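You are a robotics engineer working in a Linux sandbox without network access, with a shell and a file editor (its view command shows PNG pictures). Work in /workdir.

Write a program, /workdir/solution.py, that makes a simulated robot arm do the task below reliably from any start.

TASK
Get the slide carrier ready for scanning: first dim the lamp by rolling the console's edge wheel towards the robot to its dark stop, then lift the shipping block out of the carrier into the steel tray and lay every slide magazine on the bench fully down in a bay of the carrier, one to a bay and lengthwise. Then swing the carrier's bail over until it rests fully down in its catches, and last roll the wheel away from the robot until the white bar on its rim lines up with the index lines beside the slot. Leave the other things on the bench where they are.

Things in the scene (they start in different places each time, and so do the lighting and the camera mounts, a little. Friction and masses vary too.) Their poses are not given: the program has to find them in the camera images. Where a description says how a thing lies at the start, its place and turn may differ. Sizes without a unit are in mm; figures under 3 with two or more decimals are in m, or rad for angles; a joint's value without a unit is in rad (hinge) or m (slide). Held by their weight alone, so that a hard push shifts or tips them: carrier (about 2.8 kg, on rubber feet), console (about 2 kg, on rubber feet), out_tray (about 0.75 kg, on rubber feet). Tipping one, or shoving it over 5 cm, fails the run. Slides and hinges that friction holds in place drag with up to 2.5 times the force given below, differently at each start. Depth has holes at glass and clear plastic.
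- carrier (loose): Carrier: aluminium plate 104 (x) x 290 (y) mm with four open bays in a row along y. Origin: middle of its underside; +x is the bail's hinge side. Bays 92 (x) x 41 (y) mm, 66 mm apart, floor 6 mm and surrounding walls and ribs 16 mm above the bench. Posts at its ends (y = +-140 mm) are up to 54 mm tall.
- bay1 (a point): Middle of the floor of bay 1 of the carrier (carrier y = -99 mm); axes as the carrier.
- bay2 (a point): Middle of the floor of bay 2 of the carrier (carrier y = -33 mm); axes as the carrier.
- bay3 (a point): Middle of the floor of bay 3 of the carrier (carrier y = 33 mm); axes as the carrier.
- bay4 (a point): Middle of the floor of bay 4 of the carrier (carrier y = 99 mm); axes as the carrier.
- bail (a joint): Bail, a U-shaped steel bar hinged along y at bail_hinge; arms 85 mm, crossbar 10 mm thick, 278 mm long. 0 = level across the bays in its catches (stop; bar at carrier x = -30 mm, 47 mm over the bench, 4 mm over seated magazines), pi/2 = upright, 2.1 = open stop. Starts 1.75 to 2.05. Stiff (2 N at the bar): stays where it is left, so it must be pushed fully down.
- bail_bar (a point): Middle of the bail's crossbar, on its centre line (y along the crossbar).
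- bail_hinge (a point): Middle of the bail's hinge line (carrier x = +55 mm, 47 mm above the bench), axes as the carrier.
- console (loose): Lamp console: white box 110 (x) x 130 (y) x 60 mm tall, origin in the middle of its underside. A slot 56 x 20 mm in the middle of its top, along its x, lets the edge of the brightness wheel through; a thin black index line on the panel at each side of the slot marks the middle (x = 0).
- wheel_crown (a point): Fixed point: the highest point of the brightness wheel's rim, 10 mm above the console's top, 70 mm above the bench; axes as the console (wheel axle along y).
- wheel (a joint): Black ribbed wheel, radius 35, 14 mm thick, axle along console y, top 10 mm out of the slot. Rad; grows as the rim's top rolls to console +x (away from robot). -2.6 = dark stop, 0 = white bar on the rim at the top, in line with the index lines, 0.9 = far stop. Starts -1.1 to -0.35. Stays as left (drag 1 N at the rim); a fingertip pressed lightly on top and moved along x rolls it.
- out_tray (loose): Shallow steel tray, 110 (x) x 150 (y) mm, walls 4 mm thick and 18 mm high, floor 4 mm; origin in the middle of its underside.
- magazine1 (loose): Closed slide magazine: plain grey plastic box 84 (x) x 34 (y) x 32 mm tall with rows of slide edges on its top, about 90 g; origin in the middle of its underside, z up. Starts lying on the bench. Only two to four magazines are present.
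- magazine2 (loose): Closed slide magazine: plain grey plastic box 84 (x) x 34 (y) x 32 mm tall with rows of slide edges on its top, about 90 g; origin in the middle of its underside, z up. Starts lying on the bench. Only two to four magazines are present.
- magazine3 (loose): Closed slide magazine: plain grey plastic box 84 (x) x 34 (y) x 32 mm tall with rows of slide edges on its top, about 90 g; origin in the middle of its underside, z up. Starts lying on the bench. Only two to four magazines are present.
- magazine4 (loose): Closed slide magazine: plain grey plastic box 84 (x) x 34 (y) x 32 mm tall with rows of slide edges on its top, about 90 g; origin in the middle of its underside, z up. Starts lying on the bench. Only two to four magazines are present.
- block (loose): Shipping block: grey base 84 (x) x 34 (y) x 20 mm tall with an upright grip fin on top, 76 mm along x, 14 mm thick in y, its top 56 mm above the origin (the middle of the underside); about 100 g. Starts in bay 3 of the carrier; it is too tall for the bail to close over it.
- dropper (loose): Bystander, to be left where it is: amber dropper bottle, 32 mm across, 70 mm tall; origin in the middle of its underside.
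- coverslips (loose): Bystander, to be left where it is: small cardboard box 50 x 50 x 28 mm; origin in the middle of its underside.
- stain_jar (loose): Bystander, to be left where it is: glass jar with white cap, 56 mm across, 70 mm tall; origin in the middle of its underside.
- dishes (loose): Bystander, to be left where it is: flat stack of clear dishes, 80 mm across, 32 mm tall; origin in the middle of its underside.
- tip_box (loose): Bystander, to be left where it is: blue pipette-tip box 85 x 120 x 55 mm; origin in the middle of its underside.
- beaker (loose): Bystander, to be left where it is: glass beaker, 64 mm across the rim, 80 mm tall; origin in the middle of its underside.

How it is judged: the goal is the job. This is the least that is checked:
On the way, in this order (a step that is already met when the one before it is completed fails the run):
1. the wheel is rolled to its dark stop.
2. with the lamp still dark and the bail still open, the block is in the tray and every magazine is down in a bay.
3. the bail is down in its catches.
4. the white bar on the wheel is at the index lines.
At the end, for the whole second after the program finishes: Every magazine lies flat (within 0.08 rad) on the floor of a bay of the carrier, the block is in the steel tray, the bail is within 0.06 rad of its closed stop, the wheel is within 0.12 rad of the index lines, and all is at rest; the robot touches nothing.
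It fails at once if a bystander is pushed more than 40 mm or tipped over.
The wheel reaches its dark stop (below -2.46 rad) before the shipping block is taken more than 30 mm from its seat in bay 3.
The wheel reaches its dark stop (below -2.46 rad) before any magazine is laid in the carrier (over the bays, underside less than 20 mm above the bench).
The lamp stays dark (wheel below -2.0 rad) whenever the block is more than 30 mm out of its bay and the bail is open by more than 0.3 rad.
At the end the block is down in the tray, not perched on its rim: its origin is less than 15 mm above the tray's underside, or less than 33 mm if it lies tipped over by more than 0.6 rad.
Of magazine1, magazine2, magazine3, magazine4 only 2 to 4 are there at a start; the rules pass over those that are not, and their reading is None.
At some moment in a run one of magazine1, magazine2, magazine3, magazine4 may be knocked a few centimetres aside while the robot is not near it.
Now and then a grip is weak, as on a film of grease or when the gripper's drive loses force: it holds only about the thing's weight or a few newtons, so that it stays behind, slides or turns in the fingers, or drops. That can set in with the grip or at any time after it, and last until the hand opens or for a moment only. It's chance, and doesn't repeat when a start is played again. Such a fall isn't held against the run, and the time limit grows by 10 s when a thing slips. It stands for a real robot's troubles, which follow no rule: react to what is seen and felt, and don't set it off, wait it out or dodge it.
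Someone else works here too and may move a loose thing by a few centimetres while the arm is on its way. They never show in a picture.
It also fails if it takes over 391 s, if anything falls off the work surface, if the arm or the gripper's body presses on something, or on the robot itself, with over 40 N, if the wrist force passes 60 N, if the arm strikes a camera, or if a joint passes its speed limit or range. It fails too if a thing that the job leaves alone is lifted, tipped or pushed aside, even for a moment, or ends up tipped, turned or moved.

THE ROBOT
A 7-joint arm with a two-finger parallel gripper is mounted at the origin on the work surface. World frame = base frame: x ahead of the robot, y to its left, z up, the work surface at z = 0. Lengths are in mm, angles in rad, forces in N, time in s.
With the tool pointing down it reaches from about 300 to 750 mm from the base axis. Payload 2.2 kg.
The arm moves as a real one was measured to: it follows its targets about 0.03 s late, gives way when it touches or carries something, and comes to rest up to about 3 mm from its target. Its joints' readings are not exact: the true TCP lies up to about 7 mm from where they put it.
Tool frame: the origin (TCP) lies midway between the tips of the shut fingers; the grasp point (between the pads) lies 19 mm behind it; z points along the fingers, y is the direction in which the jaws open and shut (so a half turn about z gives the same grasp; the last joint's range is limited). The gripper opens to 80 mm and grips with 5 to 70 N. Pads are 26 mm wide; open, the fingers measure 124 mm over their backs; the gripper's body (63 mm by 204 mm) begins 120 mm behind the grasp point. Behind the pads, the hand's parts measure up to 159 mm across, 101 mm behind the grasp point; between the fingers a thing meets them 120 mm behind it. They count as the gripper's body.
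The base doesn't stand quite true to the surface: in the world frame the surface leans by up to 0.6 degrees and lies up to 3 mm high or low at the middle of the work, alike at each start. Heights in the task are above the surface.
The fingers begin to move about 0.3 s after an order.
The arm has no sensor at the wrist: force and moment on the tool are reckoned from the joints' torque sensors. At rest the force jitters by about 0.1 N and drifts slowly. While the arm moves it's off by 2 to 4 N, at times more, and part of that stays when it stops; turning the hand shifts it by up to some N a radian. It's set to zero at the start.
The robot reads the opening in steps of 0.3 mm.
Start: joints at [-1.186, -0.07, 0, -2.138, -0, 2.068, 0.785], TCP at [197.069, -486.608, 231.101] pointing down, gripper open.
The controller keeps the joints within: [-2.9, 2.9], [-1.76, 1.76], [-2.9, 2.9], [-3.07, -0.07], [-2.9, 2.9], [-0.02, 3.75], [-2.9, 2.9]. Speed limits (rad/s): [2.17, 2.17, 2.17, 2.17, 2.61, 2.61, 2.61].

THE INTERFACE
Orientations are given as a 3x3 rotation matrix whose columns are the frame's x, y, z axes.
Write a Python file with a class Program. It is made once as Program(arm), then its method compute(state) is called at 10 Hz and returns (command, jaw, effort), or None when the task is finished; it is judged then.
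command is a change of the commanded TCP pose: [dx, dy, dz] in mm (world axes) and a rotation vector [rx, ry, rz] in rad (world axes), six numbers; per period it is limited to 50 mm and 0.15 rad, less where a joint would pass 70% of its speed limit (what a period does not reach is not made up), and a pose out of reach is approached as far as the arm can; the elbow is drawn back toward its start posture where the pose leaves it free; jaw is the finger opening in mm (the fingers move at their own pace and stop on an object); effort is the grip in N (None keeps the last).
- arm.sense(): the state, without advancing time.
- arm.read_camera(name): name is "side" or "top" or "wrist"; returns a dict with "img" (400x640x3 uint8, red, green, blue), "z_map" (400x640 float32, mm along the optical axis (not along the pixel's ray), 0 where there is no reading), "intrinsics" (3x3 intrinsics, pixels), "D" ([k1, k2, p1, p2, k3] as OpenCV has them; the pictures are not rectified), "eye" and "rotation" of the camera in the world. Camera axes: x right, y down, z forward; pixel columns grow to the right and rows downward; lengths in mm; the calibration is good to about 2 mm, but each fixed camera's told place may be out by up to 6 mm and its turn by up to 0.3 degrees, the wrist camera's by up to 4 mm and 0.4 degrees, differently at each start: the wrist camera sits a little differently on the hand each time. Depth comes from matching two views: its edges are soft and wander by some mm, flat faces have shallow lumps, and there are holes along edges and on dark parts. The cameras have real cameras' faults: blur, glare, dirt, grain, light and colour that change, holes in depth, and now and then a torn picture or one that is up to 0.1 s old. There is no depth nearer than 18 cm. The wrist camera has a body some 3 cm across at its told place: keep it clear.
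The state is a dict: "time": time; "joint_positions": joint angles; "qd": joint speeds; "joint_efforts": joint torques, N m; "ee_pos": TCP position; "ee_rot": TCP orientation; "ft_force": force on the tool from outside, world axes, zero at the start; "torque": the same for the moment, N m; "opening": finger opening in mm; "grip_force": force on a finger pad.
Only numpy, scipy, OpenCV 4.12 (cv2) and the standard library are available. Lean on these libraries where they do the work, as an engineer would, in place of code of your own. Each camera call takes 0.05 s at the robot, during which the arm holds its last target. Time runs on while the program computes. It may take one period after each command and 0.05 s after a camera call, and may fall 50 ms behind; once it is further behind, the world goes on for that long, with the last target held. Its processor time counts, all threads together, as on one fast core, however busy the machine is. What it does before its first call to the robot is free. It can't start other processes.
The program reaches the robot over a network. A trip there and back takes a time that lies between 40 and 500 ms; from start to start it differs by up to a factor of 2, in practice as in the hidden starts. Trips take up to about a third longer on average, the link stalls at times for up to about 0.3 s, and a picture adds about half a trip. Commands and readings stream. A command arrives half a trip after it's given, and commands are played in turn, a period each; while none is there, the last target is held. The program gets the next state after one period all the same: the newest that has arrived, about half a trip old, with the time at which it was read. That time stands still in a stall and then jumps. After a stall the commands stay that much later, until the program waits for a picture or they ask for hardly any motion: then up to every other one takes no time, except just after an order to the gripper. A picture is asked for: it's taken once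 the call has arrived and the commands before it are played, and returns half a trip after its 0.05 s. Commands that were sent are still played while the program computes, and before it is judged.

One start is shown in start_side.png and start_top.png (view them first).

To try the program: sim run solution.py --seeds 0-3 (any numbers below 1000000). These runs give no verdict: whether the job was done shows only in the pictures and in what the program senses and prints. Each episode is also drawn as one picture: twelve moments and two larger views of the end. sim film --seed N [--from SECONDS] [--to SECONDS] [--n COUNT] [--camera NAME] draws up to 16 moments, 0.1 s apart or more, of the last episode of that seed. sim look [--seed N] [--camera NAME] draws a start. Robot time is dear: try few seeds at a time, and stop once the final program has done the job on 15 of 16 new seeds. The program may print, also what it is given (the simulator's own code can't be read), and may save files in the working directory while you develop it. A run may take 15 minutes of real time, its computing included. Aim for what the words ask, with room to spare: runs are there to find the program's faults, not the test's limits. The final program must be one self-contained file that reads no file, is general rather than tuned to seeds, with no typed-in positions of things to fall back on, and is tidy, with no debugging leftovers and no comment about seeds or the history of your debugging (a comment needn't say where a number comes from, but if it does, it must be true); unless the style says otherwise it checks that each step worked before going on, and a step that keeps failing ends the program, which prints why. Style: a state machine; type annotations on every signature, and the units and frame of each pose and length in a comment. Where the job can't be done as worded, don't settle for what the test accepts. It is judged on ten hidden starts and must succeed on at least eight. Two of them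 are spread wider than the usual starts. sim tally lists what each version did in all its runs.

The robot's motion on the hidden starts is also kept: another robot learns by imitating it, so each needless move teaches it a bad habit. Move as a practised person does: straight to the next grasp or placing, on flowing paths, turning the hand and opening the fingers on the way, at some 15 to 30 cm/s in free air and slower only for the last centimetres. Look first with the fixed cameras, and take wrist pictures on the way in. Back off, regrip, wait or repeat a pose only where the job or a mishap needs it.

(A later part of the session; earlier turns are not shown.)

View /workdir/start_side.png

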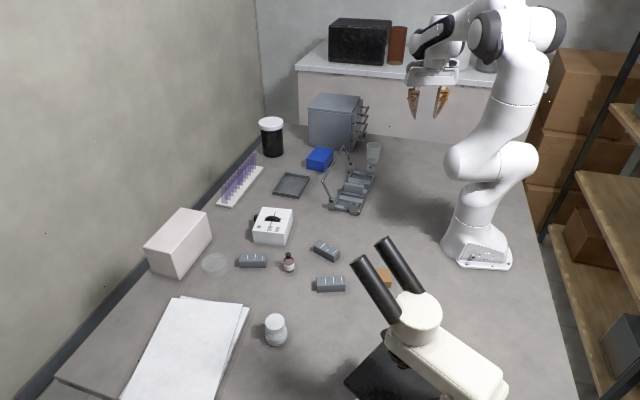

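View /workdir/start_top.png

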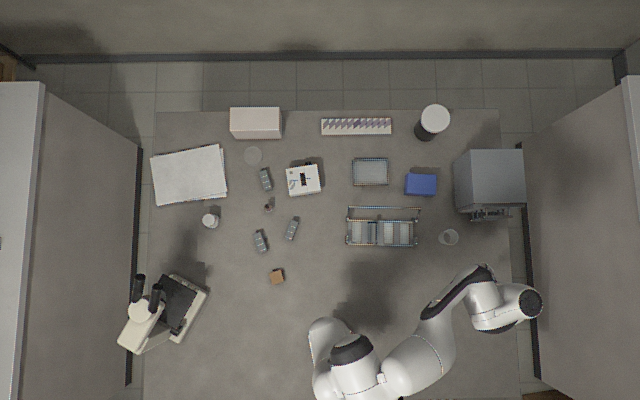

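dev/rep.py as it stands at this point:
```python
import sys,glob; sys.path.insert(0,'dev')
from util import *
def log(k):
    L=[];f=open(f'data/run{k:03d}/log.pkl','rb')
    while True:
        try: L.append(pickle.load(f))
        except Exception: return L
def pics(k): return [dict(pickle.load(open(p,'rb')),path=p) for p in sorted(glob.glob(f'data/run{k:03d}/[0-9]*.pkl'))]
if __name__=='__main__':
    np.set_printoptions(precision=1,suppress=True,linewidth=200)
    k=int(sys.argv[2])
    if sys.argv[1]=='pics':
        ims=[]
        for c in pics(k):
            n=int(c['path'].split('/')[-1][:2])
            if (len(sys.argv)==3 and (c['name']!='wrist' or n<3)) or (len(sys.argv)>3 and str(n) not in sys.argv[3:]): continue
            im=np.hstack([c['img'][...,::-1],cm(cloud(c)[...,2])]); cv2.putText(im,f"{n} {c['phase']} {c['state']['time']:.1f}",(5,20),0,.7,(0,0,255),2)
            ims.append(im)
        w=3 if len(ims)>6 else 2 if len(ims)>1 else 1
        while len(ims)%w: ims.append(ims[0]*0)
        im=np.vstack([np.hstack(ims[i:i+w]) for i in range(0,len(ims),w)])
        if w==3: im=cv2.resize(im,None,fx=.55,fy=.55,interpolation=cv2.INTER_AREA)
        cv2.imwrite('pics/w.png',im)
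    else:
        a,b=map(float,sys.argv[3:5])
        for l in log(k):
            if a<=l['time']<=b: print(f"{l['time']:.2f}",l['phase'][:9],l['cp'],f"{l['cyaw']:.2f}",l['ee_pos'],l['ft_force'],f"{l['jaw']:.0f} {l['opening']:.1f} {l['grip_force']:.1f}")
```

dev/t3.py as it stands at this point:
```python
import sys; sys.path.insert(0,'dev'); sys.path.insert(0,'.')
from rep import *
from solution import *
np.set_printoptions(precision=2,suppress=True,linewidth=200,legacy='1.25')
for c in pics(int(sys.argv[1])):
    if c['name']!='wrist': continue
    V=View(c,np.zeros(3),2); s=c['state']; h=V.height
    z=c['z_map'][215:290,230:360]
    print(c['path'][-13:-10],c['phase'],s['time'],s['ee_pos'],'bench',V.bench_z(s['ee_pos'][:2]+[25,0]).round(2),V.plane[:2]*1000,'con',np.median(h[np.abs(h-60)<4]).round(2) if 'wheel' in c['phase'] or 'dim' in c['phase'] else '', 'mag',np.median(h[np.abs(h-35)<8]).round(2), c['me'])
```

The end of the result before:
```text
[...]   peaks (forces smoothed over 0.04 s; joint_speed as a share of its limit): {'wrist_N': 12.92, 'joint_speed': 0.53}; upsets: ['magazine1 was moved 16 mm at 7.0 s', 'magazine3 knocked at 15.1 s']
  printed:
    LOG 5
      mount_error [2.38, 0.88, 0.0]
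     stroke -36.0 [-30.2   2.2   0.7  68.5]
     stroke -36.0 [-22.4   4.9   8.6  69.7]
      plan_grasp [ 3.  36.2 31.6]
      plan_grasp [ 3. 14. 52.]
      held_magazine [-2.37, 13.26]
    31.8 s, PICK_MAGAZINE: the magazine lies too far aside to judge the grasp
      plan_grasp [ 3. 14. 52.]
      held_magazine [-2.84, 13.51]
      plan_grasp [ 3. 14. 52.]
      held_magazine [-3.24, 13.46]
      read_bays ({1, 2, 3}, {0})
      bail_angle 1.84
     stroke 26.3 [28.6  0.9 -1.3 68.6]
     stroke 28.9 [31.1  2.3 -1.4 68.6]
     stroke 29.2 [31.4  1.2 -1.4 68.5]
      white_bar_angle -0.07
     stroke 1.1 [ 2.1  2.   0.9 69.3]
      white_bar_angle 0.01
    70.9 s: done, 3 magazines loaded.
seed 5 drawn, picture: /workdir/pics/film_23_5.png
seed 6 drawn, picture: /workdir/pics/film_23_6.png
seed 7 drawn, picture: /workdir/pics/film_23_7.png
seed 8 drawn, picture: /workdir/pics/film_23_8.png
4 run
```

```bash
cd /workdir; python3 dev/rep.py pics 6; python3 dev/t3.py 6 | cut -c1-150; python3 dev/t3.py 5 | cut -c1-150; python3 dev/rep.py log 6 71.5 78.5
```

View /workdir/pics/w.png

View /workdir/pics/film_23_7.png

```text
/02 survey 1.1833 [ 196.8  -485.92  230.59] bench 4.54 [-8.68  1.49] con  mag 34.46 [0. 0. 0.]
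/03 dim_lamp 5.325 [621.15  91.44 129.23] bench 2.08 [-7.37 -7.42] con 60.44 mag 32.09 [1.38 0.62 0.  ]
/04 pick_block 14.3583 [ 429.16 -236.74  110.81] bench 3.24 [-9.71 -6.18] con  mag 34.2 [1.38 0.62 3.01]
/05 stow_block 18.7917 [ 614.79 -216.57  177.16] bench 3.26 [-8.47 -6.95] con  mag 35.07 [1.38 0.62 3.01]
/06 pick_magazine 23.8583 [399.93  40.78 107.18] bench 1.88 [ -8.3  -10.98] con  mag 32.02 [1.38 0.62 3.01]
/07 seat_magazine 28.3083 [ 430.58 -164.55  105.92] bench 2.9 [-9.13 -7.01] con  mag 36.34 [1.38 0.62 3.01]
/08 pick_magazine 33.075 [406.11 151.84 106.85] bench 1.39 [ -7.94 -10.35] con  mag 31.9 [1.38 0.62 3.01]
/09 seat_magazine 38.1417 [ 427.78 -231.27  105.39] bench 3.2 [-9.45 -6.04] con  mag 37.98 [1.38 0.62 3.01]
/10 pick_magazine 43.7333 [594.23 257.73 106.06] bench 1.31 [-6.8  -5.09] con  mag 31.96 [1.38 0.62 3.01]
/11 seat_magazine 49.5833 [ 423.21 -296.07  105.77] bench 3.49 [-9.35 -5.31] con  mag 38.08 [1.38 0.62 3.01]
/12 pick_magazine 55.25 [333.99 299.23 106.85] bench 0.75 [-7.08 -8.53] con  mag 30.91 [1.38 0.62 3.01]
/13 seat_magazine 61.3083 [ 420.28 -360.56  104.18] bench 3.69 [-9.39 -4.37] con  mag 38.12 [1.38 0.62 3.01]
/14 check_load 65.1417 [ 458.61 -263.53  153.63] bench 3.37 [-9.21 -6.02] con  mag 38.0 [1.38 0.62 3.01]
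/15 set_wheel 72.6167 [625.14  99.96 129.8 ] bench 1.91 [-7.78 -7.53] con 60.46 mag 39.5 [1.38 0.62 3.01]
/16 set_wheel 80.0583 [625.45 100.91 130.5 ] bench 1.77 [-8.1  -7.56] con 60.46 mag 39.51 [1.38 0.62 3.01]
/17 set_wheel 83.0417 [626.69 100.23 129.72] bench 1.78 [-8.05 -7.32] con 60.41 mag 39.19 [1.38 0.62 3.01]
/18 set_wheel 85.9833 [625.85 100.75 129.85] bench 1.76 [-8.11 -7.32] con 60.46 mag 39.19 [1.38 0.62 3.01]
/02 survey 1.2667 [ 196.79 -485.91  230.58] bench 3.34 [-8.99 -2.91] con  mag 34.25 [0. 0. 0.]
/03 dim_lamp 5.4667 [595.47  88.99 129.52] bench 1.13 [ -5.31 -10.03] con 60.47 mag 36.15 [2.38 0.88 0.  ]
/04 pick_block 11.9583 [411.38 -18.97 110.7 ] bench 1.38 [ -5.77 -11.54] con  mag 33.9 [2.38 0.88 1.83]
/05 stow_block 17.2583 [ 630.16 -285.47  177.97] bench 2.48 [-5.64 -7.8 ] con  mag 34.24 [2.38 0.88 1.83]
/06 pick_magazine 23.3583 [436.79 162.54 107.39] bench 0.57 [ -3.94 -12.17] con  mag 31.99 [2.38 0.88 1.83]
/07 seat_magazine 27.8833 [406.31  53.06 105.76] bench 1.14 [ -5.09 -12.11] con  mag 35.81 [2.38 0.88 1.83]
/08 pick_magazine 32.3 [389.41 265.34 106.23] bench 0.19 [ -3.32 -12.49] con  mag 31.63 [2.38 0.88 1.83]
/09 pick_magazine 33.8 [386.54 349.61 105.98] bench -0.04 [ -1.84 -12.25] con  mag 31.61 [2.38 0.88 1.83]
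/10 seat_magazine 38.875 [410.86 -14.17 105.94] bench 1.51 [ -5.66 -11.61] con  mag 38.03 [2.38 0.88 1.83]
/11 pick_magazine 44.0833 [463.86 411.95 105.67] bench -0.15 [ -3.24 -10.91] con  mag 31.94 [2.38 0.88 1.83]
/12 seat_magazine 49.5667 [414.74 -78.82 106.38] bench 1.82 [ -5.77 -10.69] con  mag 38.13 [2.38 0.88 1.83]
/13 check_load 53.3083 [447.14 -42.05 152.81] bench 1.33 [ -5.82 -11.35] con  mag 38.14 [2.38 0.88 1.83]
/16 set_wheel 61.0333 [598.61 102.08 129.98] bench 0.92 [ -5.57 -10.09] con 60.48 mag 38.0 [2.38 0.88 1.83]
/17 set_wheel 68.5917 [598.08 101.07 130.5 ] bench 0.87 [ -5.56 -10.11] con 60.46 mag 38.01 [2.38 0.88 1.83]
/18 set_wheel 71.4 [598.96 101.12 129.49] bench 0.86 [ -5.34 -10.05] con 60.47 mag 38.02 [2.38 0.88 1.83]
71.57 set_wheel [608.2  68.4 127.9] -0.10 [558.  -20.  122.1] [-2.7  1.2  1.7] 0 0.6 0.0
71.67 set_wheel [616.7  84.1 128.9] -0.11 [570.7   3.6 123.7] [-3.8  0.6  0.1] 0 0.6 0.0
71.76 set_wheel [622.4  94.5 129.6] -0.11 [582.3  25.1 125.1] [-4.1  1.1  0.5] 0 0.6 0.0
71.86 set_wheel [625.2  99.7 129.9] -0.11 [594.8  48.2 126.5] [-3.5  0.1 -0.5] 0 0.6 0.0
71.96 set_wheel [625.9 101.  130. ] -0.11 [606.2  69.4 127.7] [-3.   2.3  0.3] 0 0.6 0.0
72.04 set_wheel [625.9 101.  130. ] -0.11 [613.7  83.5 128.5] [-1.7  2.8 -0. ] 0 0.6 0.0
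72.16 set_wheel [625.5 100.2 128.5] -0.11 [620.9  96.  129.3] [-2.1  0.5  0.1] 0 0.6 0.0
72.72 set_wheel [627.1 100.1 122.9] -0.11 [625.1 100.  129.8] [-4.8  1.1  0.2] 0 0.6 0.0
72.81 set_wheel [630.2  99.9 111.7] -0.11 [625.1 100.  129.8] [-4.8  1.2  0.1] 0 0.6 0.0
72.92 set_wheel [634.2  99.6  97.4] -0.11 [625.1 100.  129.8] [-4.5  1.4  0.2] 0 0.6 0.0
73.02 set_wheel [637.3  99.4  85.5] -0.11 [624.9  99.7 129.1] [-4.2  2.   1. ] 0 0.6 0.0
73.12 set_wheel [638.7  99.3  78.1] -0.11 [625.1  99.4 124.5] [-2.9  2.   0.4] 0 0.6 0.0
73.21 set_wheel [639.   99.3  72.8] -0.11 [627.7  99.7 114.3] [-5.2  3.1  1.4] 0 0.6 0.0
73.32 set_wheel [639.   99.3  67.6] -0.11 [632.1  99.8  96.8] [-4.   0.4 -0. ] 0 0.6 0.0
73.41 set_wheel [639.8  99.2  63.5] -0.12 [635.7  99.6  83.7] [-4.4  1.7 -2.4] 0 0.6 0.0
73.52 set_wheel [643.2  98.8  61.9] -0.12 [637.8  99.4  75.9] [-2.8  1.1 -1. ] 0 0.6 0.0
73.62 set_wheel [648.3  98.2  61.9] -0.12 [638.1  99.3  73.3] [-3.3 -0.7  1.1] 0 0.6 0.0
73.71 set_wheel [653.5  97.6  61.9] -0.12 [638.4  99.2  69.8] [-4.6  2.   1.5] 0 0.6 1.6
73.81 set_wheel [658.7  97.   61.9] -0.12 [638.8  99.3  67.3] [-7.1  3.4 10.2] 0 0.6 4.5
73.91 set_wheel [662.7  96.5  61.7] -0.12 [641.2  99.   67.7] [-6.3  0.6  9.4] 0 0.6 4.4
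74.01 set_wheel [664.1  96.3  61.6] -0.12 [647.5  98.2  67.9] [-4.   2.8  9.5] 0 0.6 5.3
74.11 set_wheel [664.1  96.3  61.6] -0.12 [653.8  97.4  68.1] [-3.9  2.2 10.4] 0 0.6 4.9
74.22 set_wheel [664.1  96.3  61.6] -0.12 [659.7  96.7  67.6] [-3.7  0.2  8.7] 0 0.6 4.5
74.30 set_wheel [664.1  96.3  61.6] -0.12 [663.6  96.2  67. ] [-2.7  1.1  8. ] 0 0.6 3.9
74.40 set_wheel [664.1  96.3  61.6] -0.12 [666.2  95.7  66.1] [-2.  -2.9  8.3] 0 0.6 7.7
74.51 set_wheel [664.1  96.3  61.6] -0.12 [665.5  89.2  65.2] [-3.8 -3.7  6. ] 0 0.6 3.0
74.61 set_wheel [664.1  96.3  63. ] -0.12 [665.4  89.7  65.1] [-2.1 -6.5  7.1] 0 0.6 4.9
74.72 set_wheel [664.1  96.4  68.6] -0.12 [665.4  89.4  65.1] [-3.  -4.9  6.8] 0 0.6 4.3
74.82 set_wheel [661.8  96.6  76. ] -0.12 [665.5  89.4  65.1] [-2.6 -5.   7.2] 0 0.6 4.3
74.91 set_wheel [654.4  97.5  79.5] -0.12 [665.5  89.4  65.1] [-2.6 -5.3  6.9] 0 0.6 4.3
75.00 set_wheel [645.1  98.6  79.2] -0.12 [665.6  89.5  65.4] [-3.1 -5.3  4.9] 0 0.6 4.1
75.09 set_wheel [640.1  99.2  76.1] -0.12 [665.4  89.7  66.9] [-1.4 -3.6 -0.7] 0 0.6 3.0
75.22 set_wheel [639.1  99.3  71.3] -0.12 [663.5  93.6  73.1] [-0.9 -0.2 -0.3] 0 0.6 0.0
75.32 set_wheel [639.   99.3  66.2] -0.12 [657.2  99.2  80.9] [-1.3  2.   3.2] 0 0.6 0.0
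75.41 set_wheel [640.5  99.2  62.8] -0.12 [645.6  99.8  82. ] [-3.4  0.4  1.3] 0 0.6 0.0
75.51 set_wheel [644.4  98.7  61.9] -0.12 [639.3  99.   77.7] [-4.3  2.2  0.9] 0 0.6 0.0
75.61 set_wheel [649.5  98.1  61.9] -0.12 [637.9  98.8  71.9] [-3.3  0.9 -0.1] 0 0.6 0.0
75.72 set_wheel [654.6  97.5  61.9] -0.12 [638.3  99.   68. ] [-2.9  0.7  8.5] 0 0.6 3.5
75.82 set_wheel [659.7  96.9  61.9] -0.12 [638.7  98.9  67.6] [-5.   1.7  9.7] 0 0.6 3.9
75.91 set_wheel [663.6  96.4  61.6] -0.12 [642.5  98.5  67.5] [-5.6  0.3  9.6] 0 0.6 5.0
76.01 set_wheel [665.   96.2  61.5] -0.12 [649.2  97.6  68. ] [-4.5  1.4  9.9] 0 0.6 5.1
76.11 set_wheel [665.   96.2  61.5] -0.12 [654.8  96.9  68. ] [-3.   0.7  9.5] 0 0.6 4.9
76.21 set_wheel [665.   96.2  61.5] -0.12 [659.8  96.3  67.5] [-4.   0.3  9.3] 0 0.6 4.4
76.30 set_wheel [665.   96.2  61.5] -0.12 [664.   95.8  66.8] [-4.6  0.1  6.9] 0 0.6 3.8
76.42 set_wheel [665.   96.2  61.5] -0.12 [666.1  91.2  65.2] [-2.8 -5.1  7.2] 0 0.6 4.4
76.52 set_wheel [665.   96.2  61.5] -0.12 [666.2  89.2  64.9] [-1.5 -3.5  5.8] 0 0.6 4.2
76.62 set_wheel [665.   96.2  62.9] -0.12 [666.1  89.5  64.9] [-2.4 -6.4  5.3] 0 0.6 4.4
76.72 set_wheel [664.9  96.3  68.5] -0.12 [666.1  89.4  64.9] [-2.1 -6.1  5.5] 0 0.6 4.4
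76.79 set_wheel [662.6  96.5  76. ] -0.12 [666.1  89.4  64.9] [-2.6 -5.7  5.9] 0 0.6 4.4
76.92 set_wheel [655.   97.4  79.5] -0.12 [666.2  89.4  64.9] [-3.1 -5.3  6.2] 0 0.6 4.3
77.02 set_wheel [645.4  98.6  79.2] -0.12 [666.3  89.4  65.1] [-3.1 -4.7  4.8] 0 0.6 4.1
77.12 set_wheel [640.1  99.2  76.1] -0.12 [665.9  89.7  67.1] [-3.  -3.5 -1.6] 0 0.6 2.8
77.22 set_wheel [639.1  99.3  71.2] -0.12 [664.4  92.8  72.3] [-1.4  1.6 -1.6] 0 0.6 0.0
77.31 set_wheel [639.   99.3  66.1] -0.12 [659.7  98.3  80.1] [-1.6  0.8  1.1] 0 0.6 0.0
77.41 set_wheel [640.6  99.1  62.7] -0.12 [647.1  99.4  82.2] [-3.4  1.9  0.2] 0 0.6 0.0
77.52 set_wheel [644.7  98.6  61.9] -0.12 [639.4  98.7  77.6] [-2.3  1.3  0.7] 0 0.6 0.0
77.62 set_wheel [649.9  98.   61.9] -0.12 [637.9  98.7  71.8] [-3.1  1.7 -0.6] 0 0.6 0.0
77.71 set_wheel [655.   97.4  61.9] -0.12 [638.2  99.   68.2] [-6.6  2.1  6.1] 0 0.6 3.3
77.81 set_wheel [660.1  96.8  61.9] -0.12 [638.6  98.9  67.6] [-6.3  0.4  8.3] 0 0.6 3.8
77.90 set_wheel [664.   96.4  61.6] -0.12 [641.9  98.6  67.5] [-6.1  0.   7.8] 0 0.6 4.8
78.02 set_wheel [665.4  96.2  61.4] -0.12 [649.6  97.6  68. ] [-4.2  1.8 11.2] 0 0.6 5.1
78.11 set_wheel [665.4  96.2  61.4] -0.12 [654.7  96.9  68. ] [-3.7 -0.3 10.6] 0 0.6 4.9
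78.22 set_wheel [665.4  96.2  61.4] -0.12 [660.6  96.3  67.4] [-4.6  1.2  9.3] 0 0.6 4.3
78.31 set_wheel [665.4  96.2  61.4] -0.12 [664.9  95.8  66.6] [-3.5  0.2  7.9] 0 0.6 3.8
78.42 set_wheel [665.4  96.2  61.4] -0.12 [666.3  90.5  64.9] [-4.8 -5.3  6.1] 0 0.6 4.2
```

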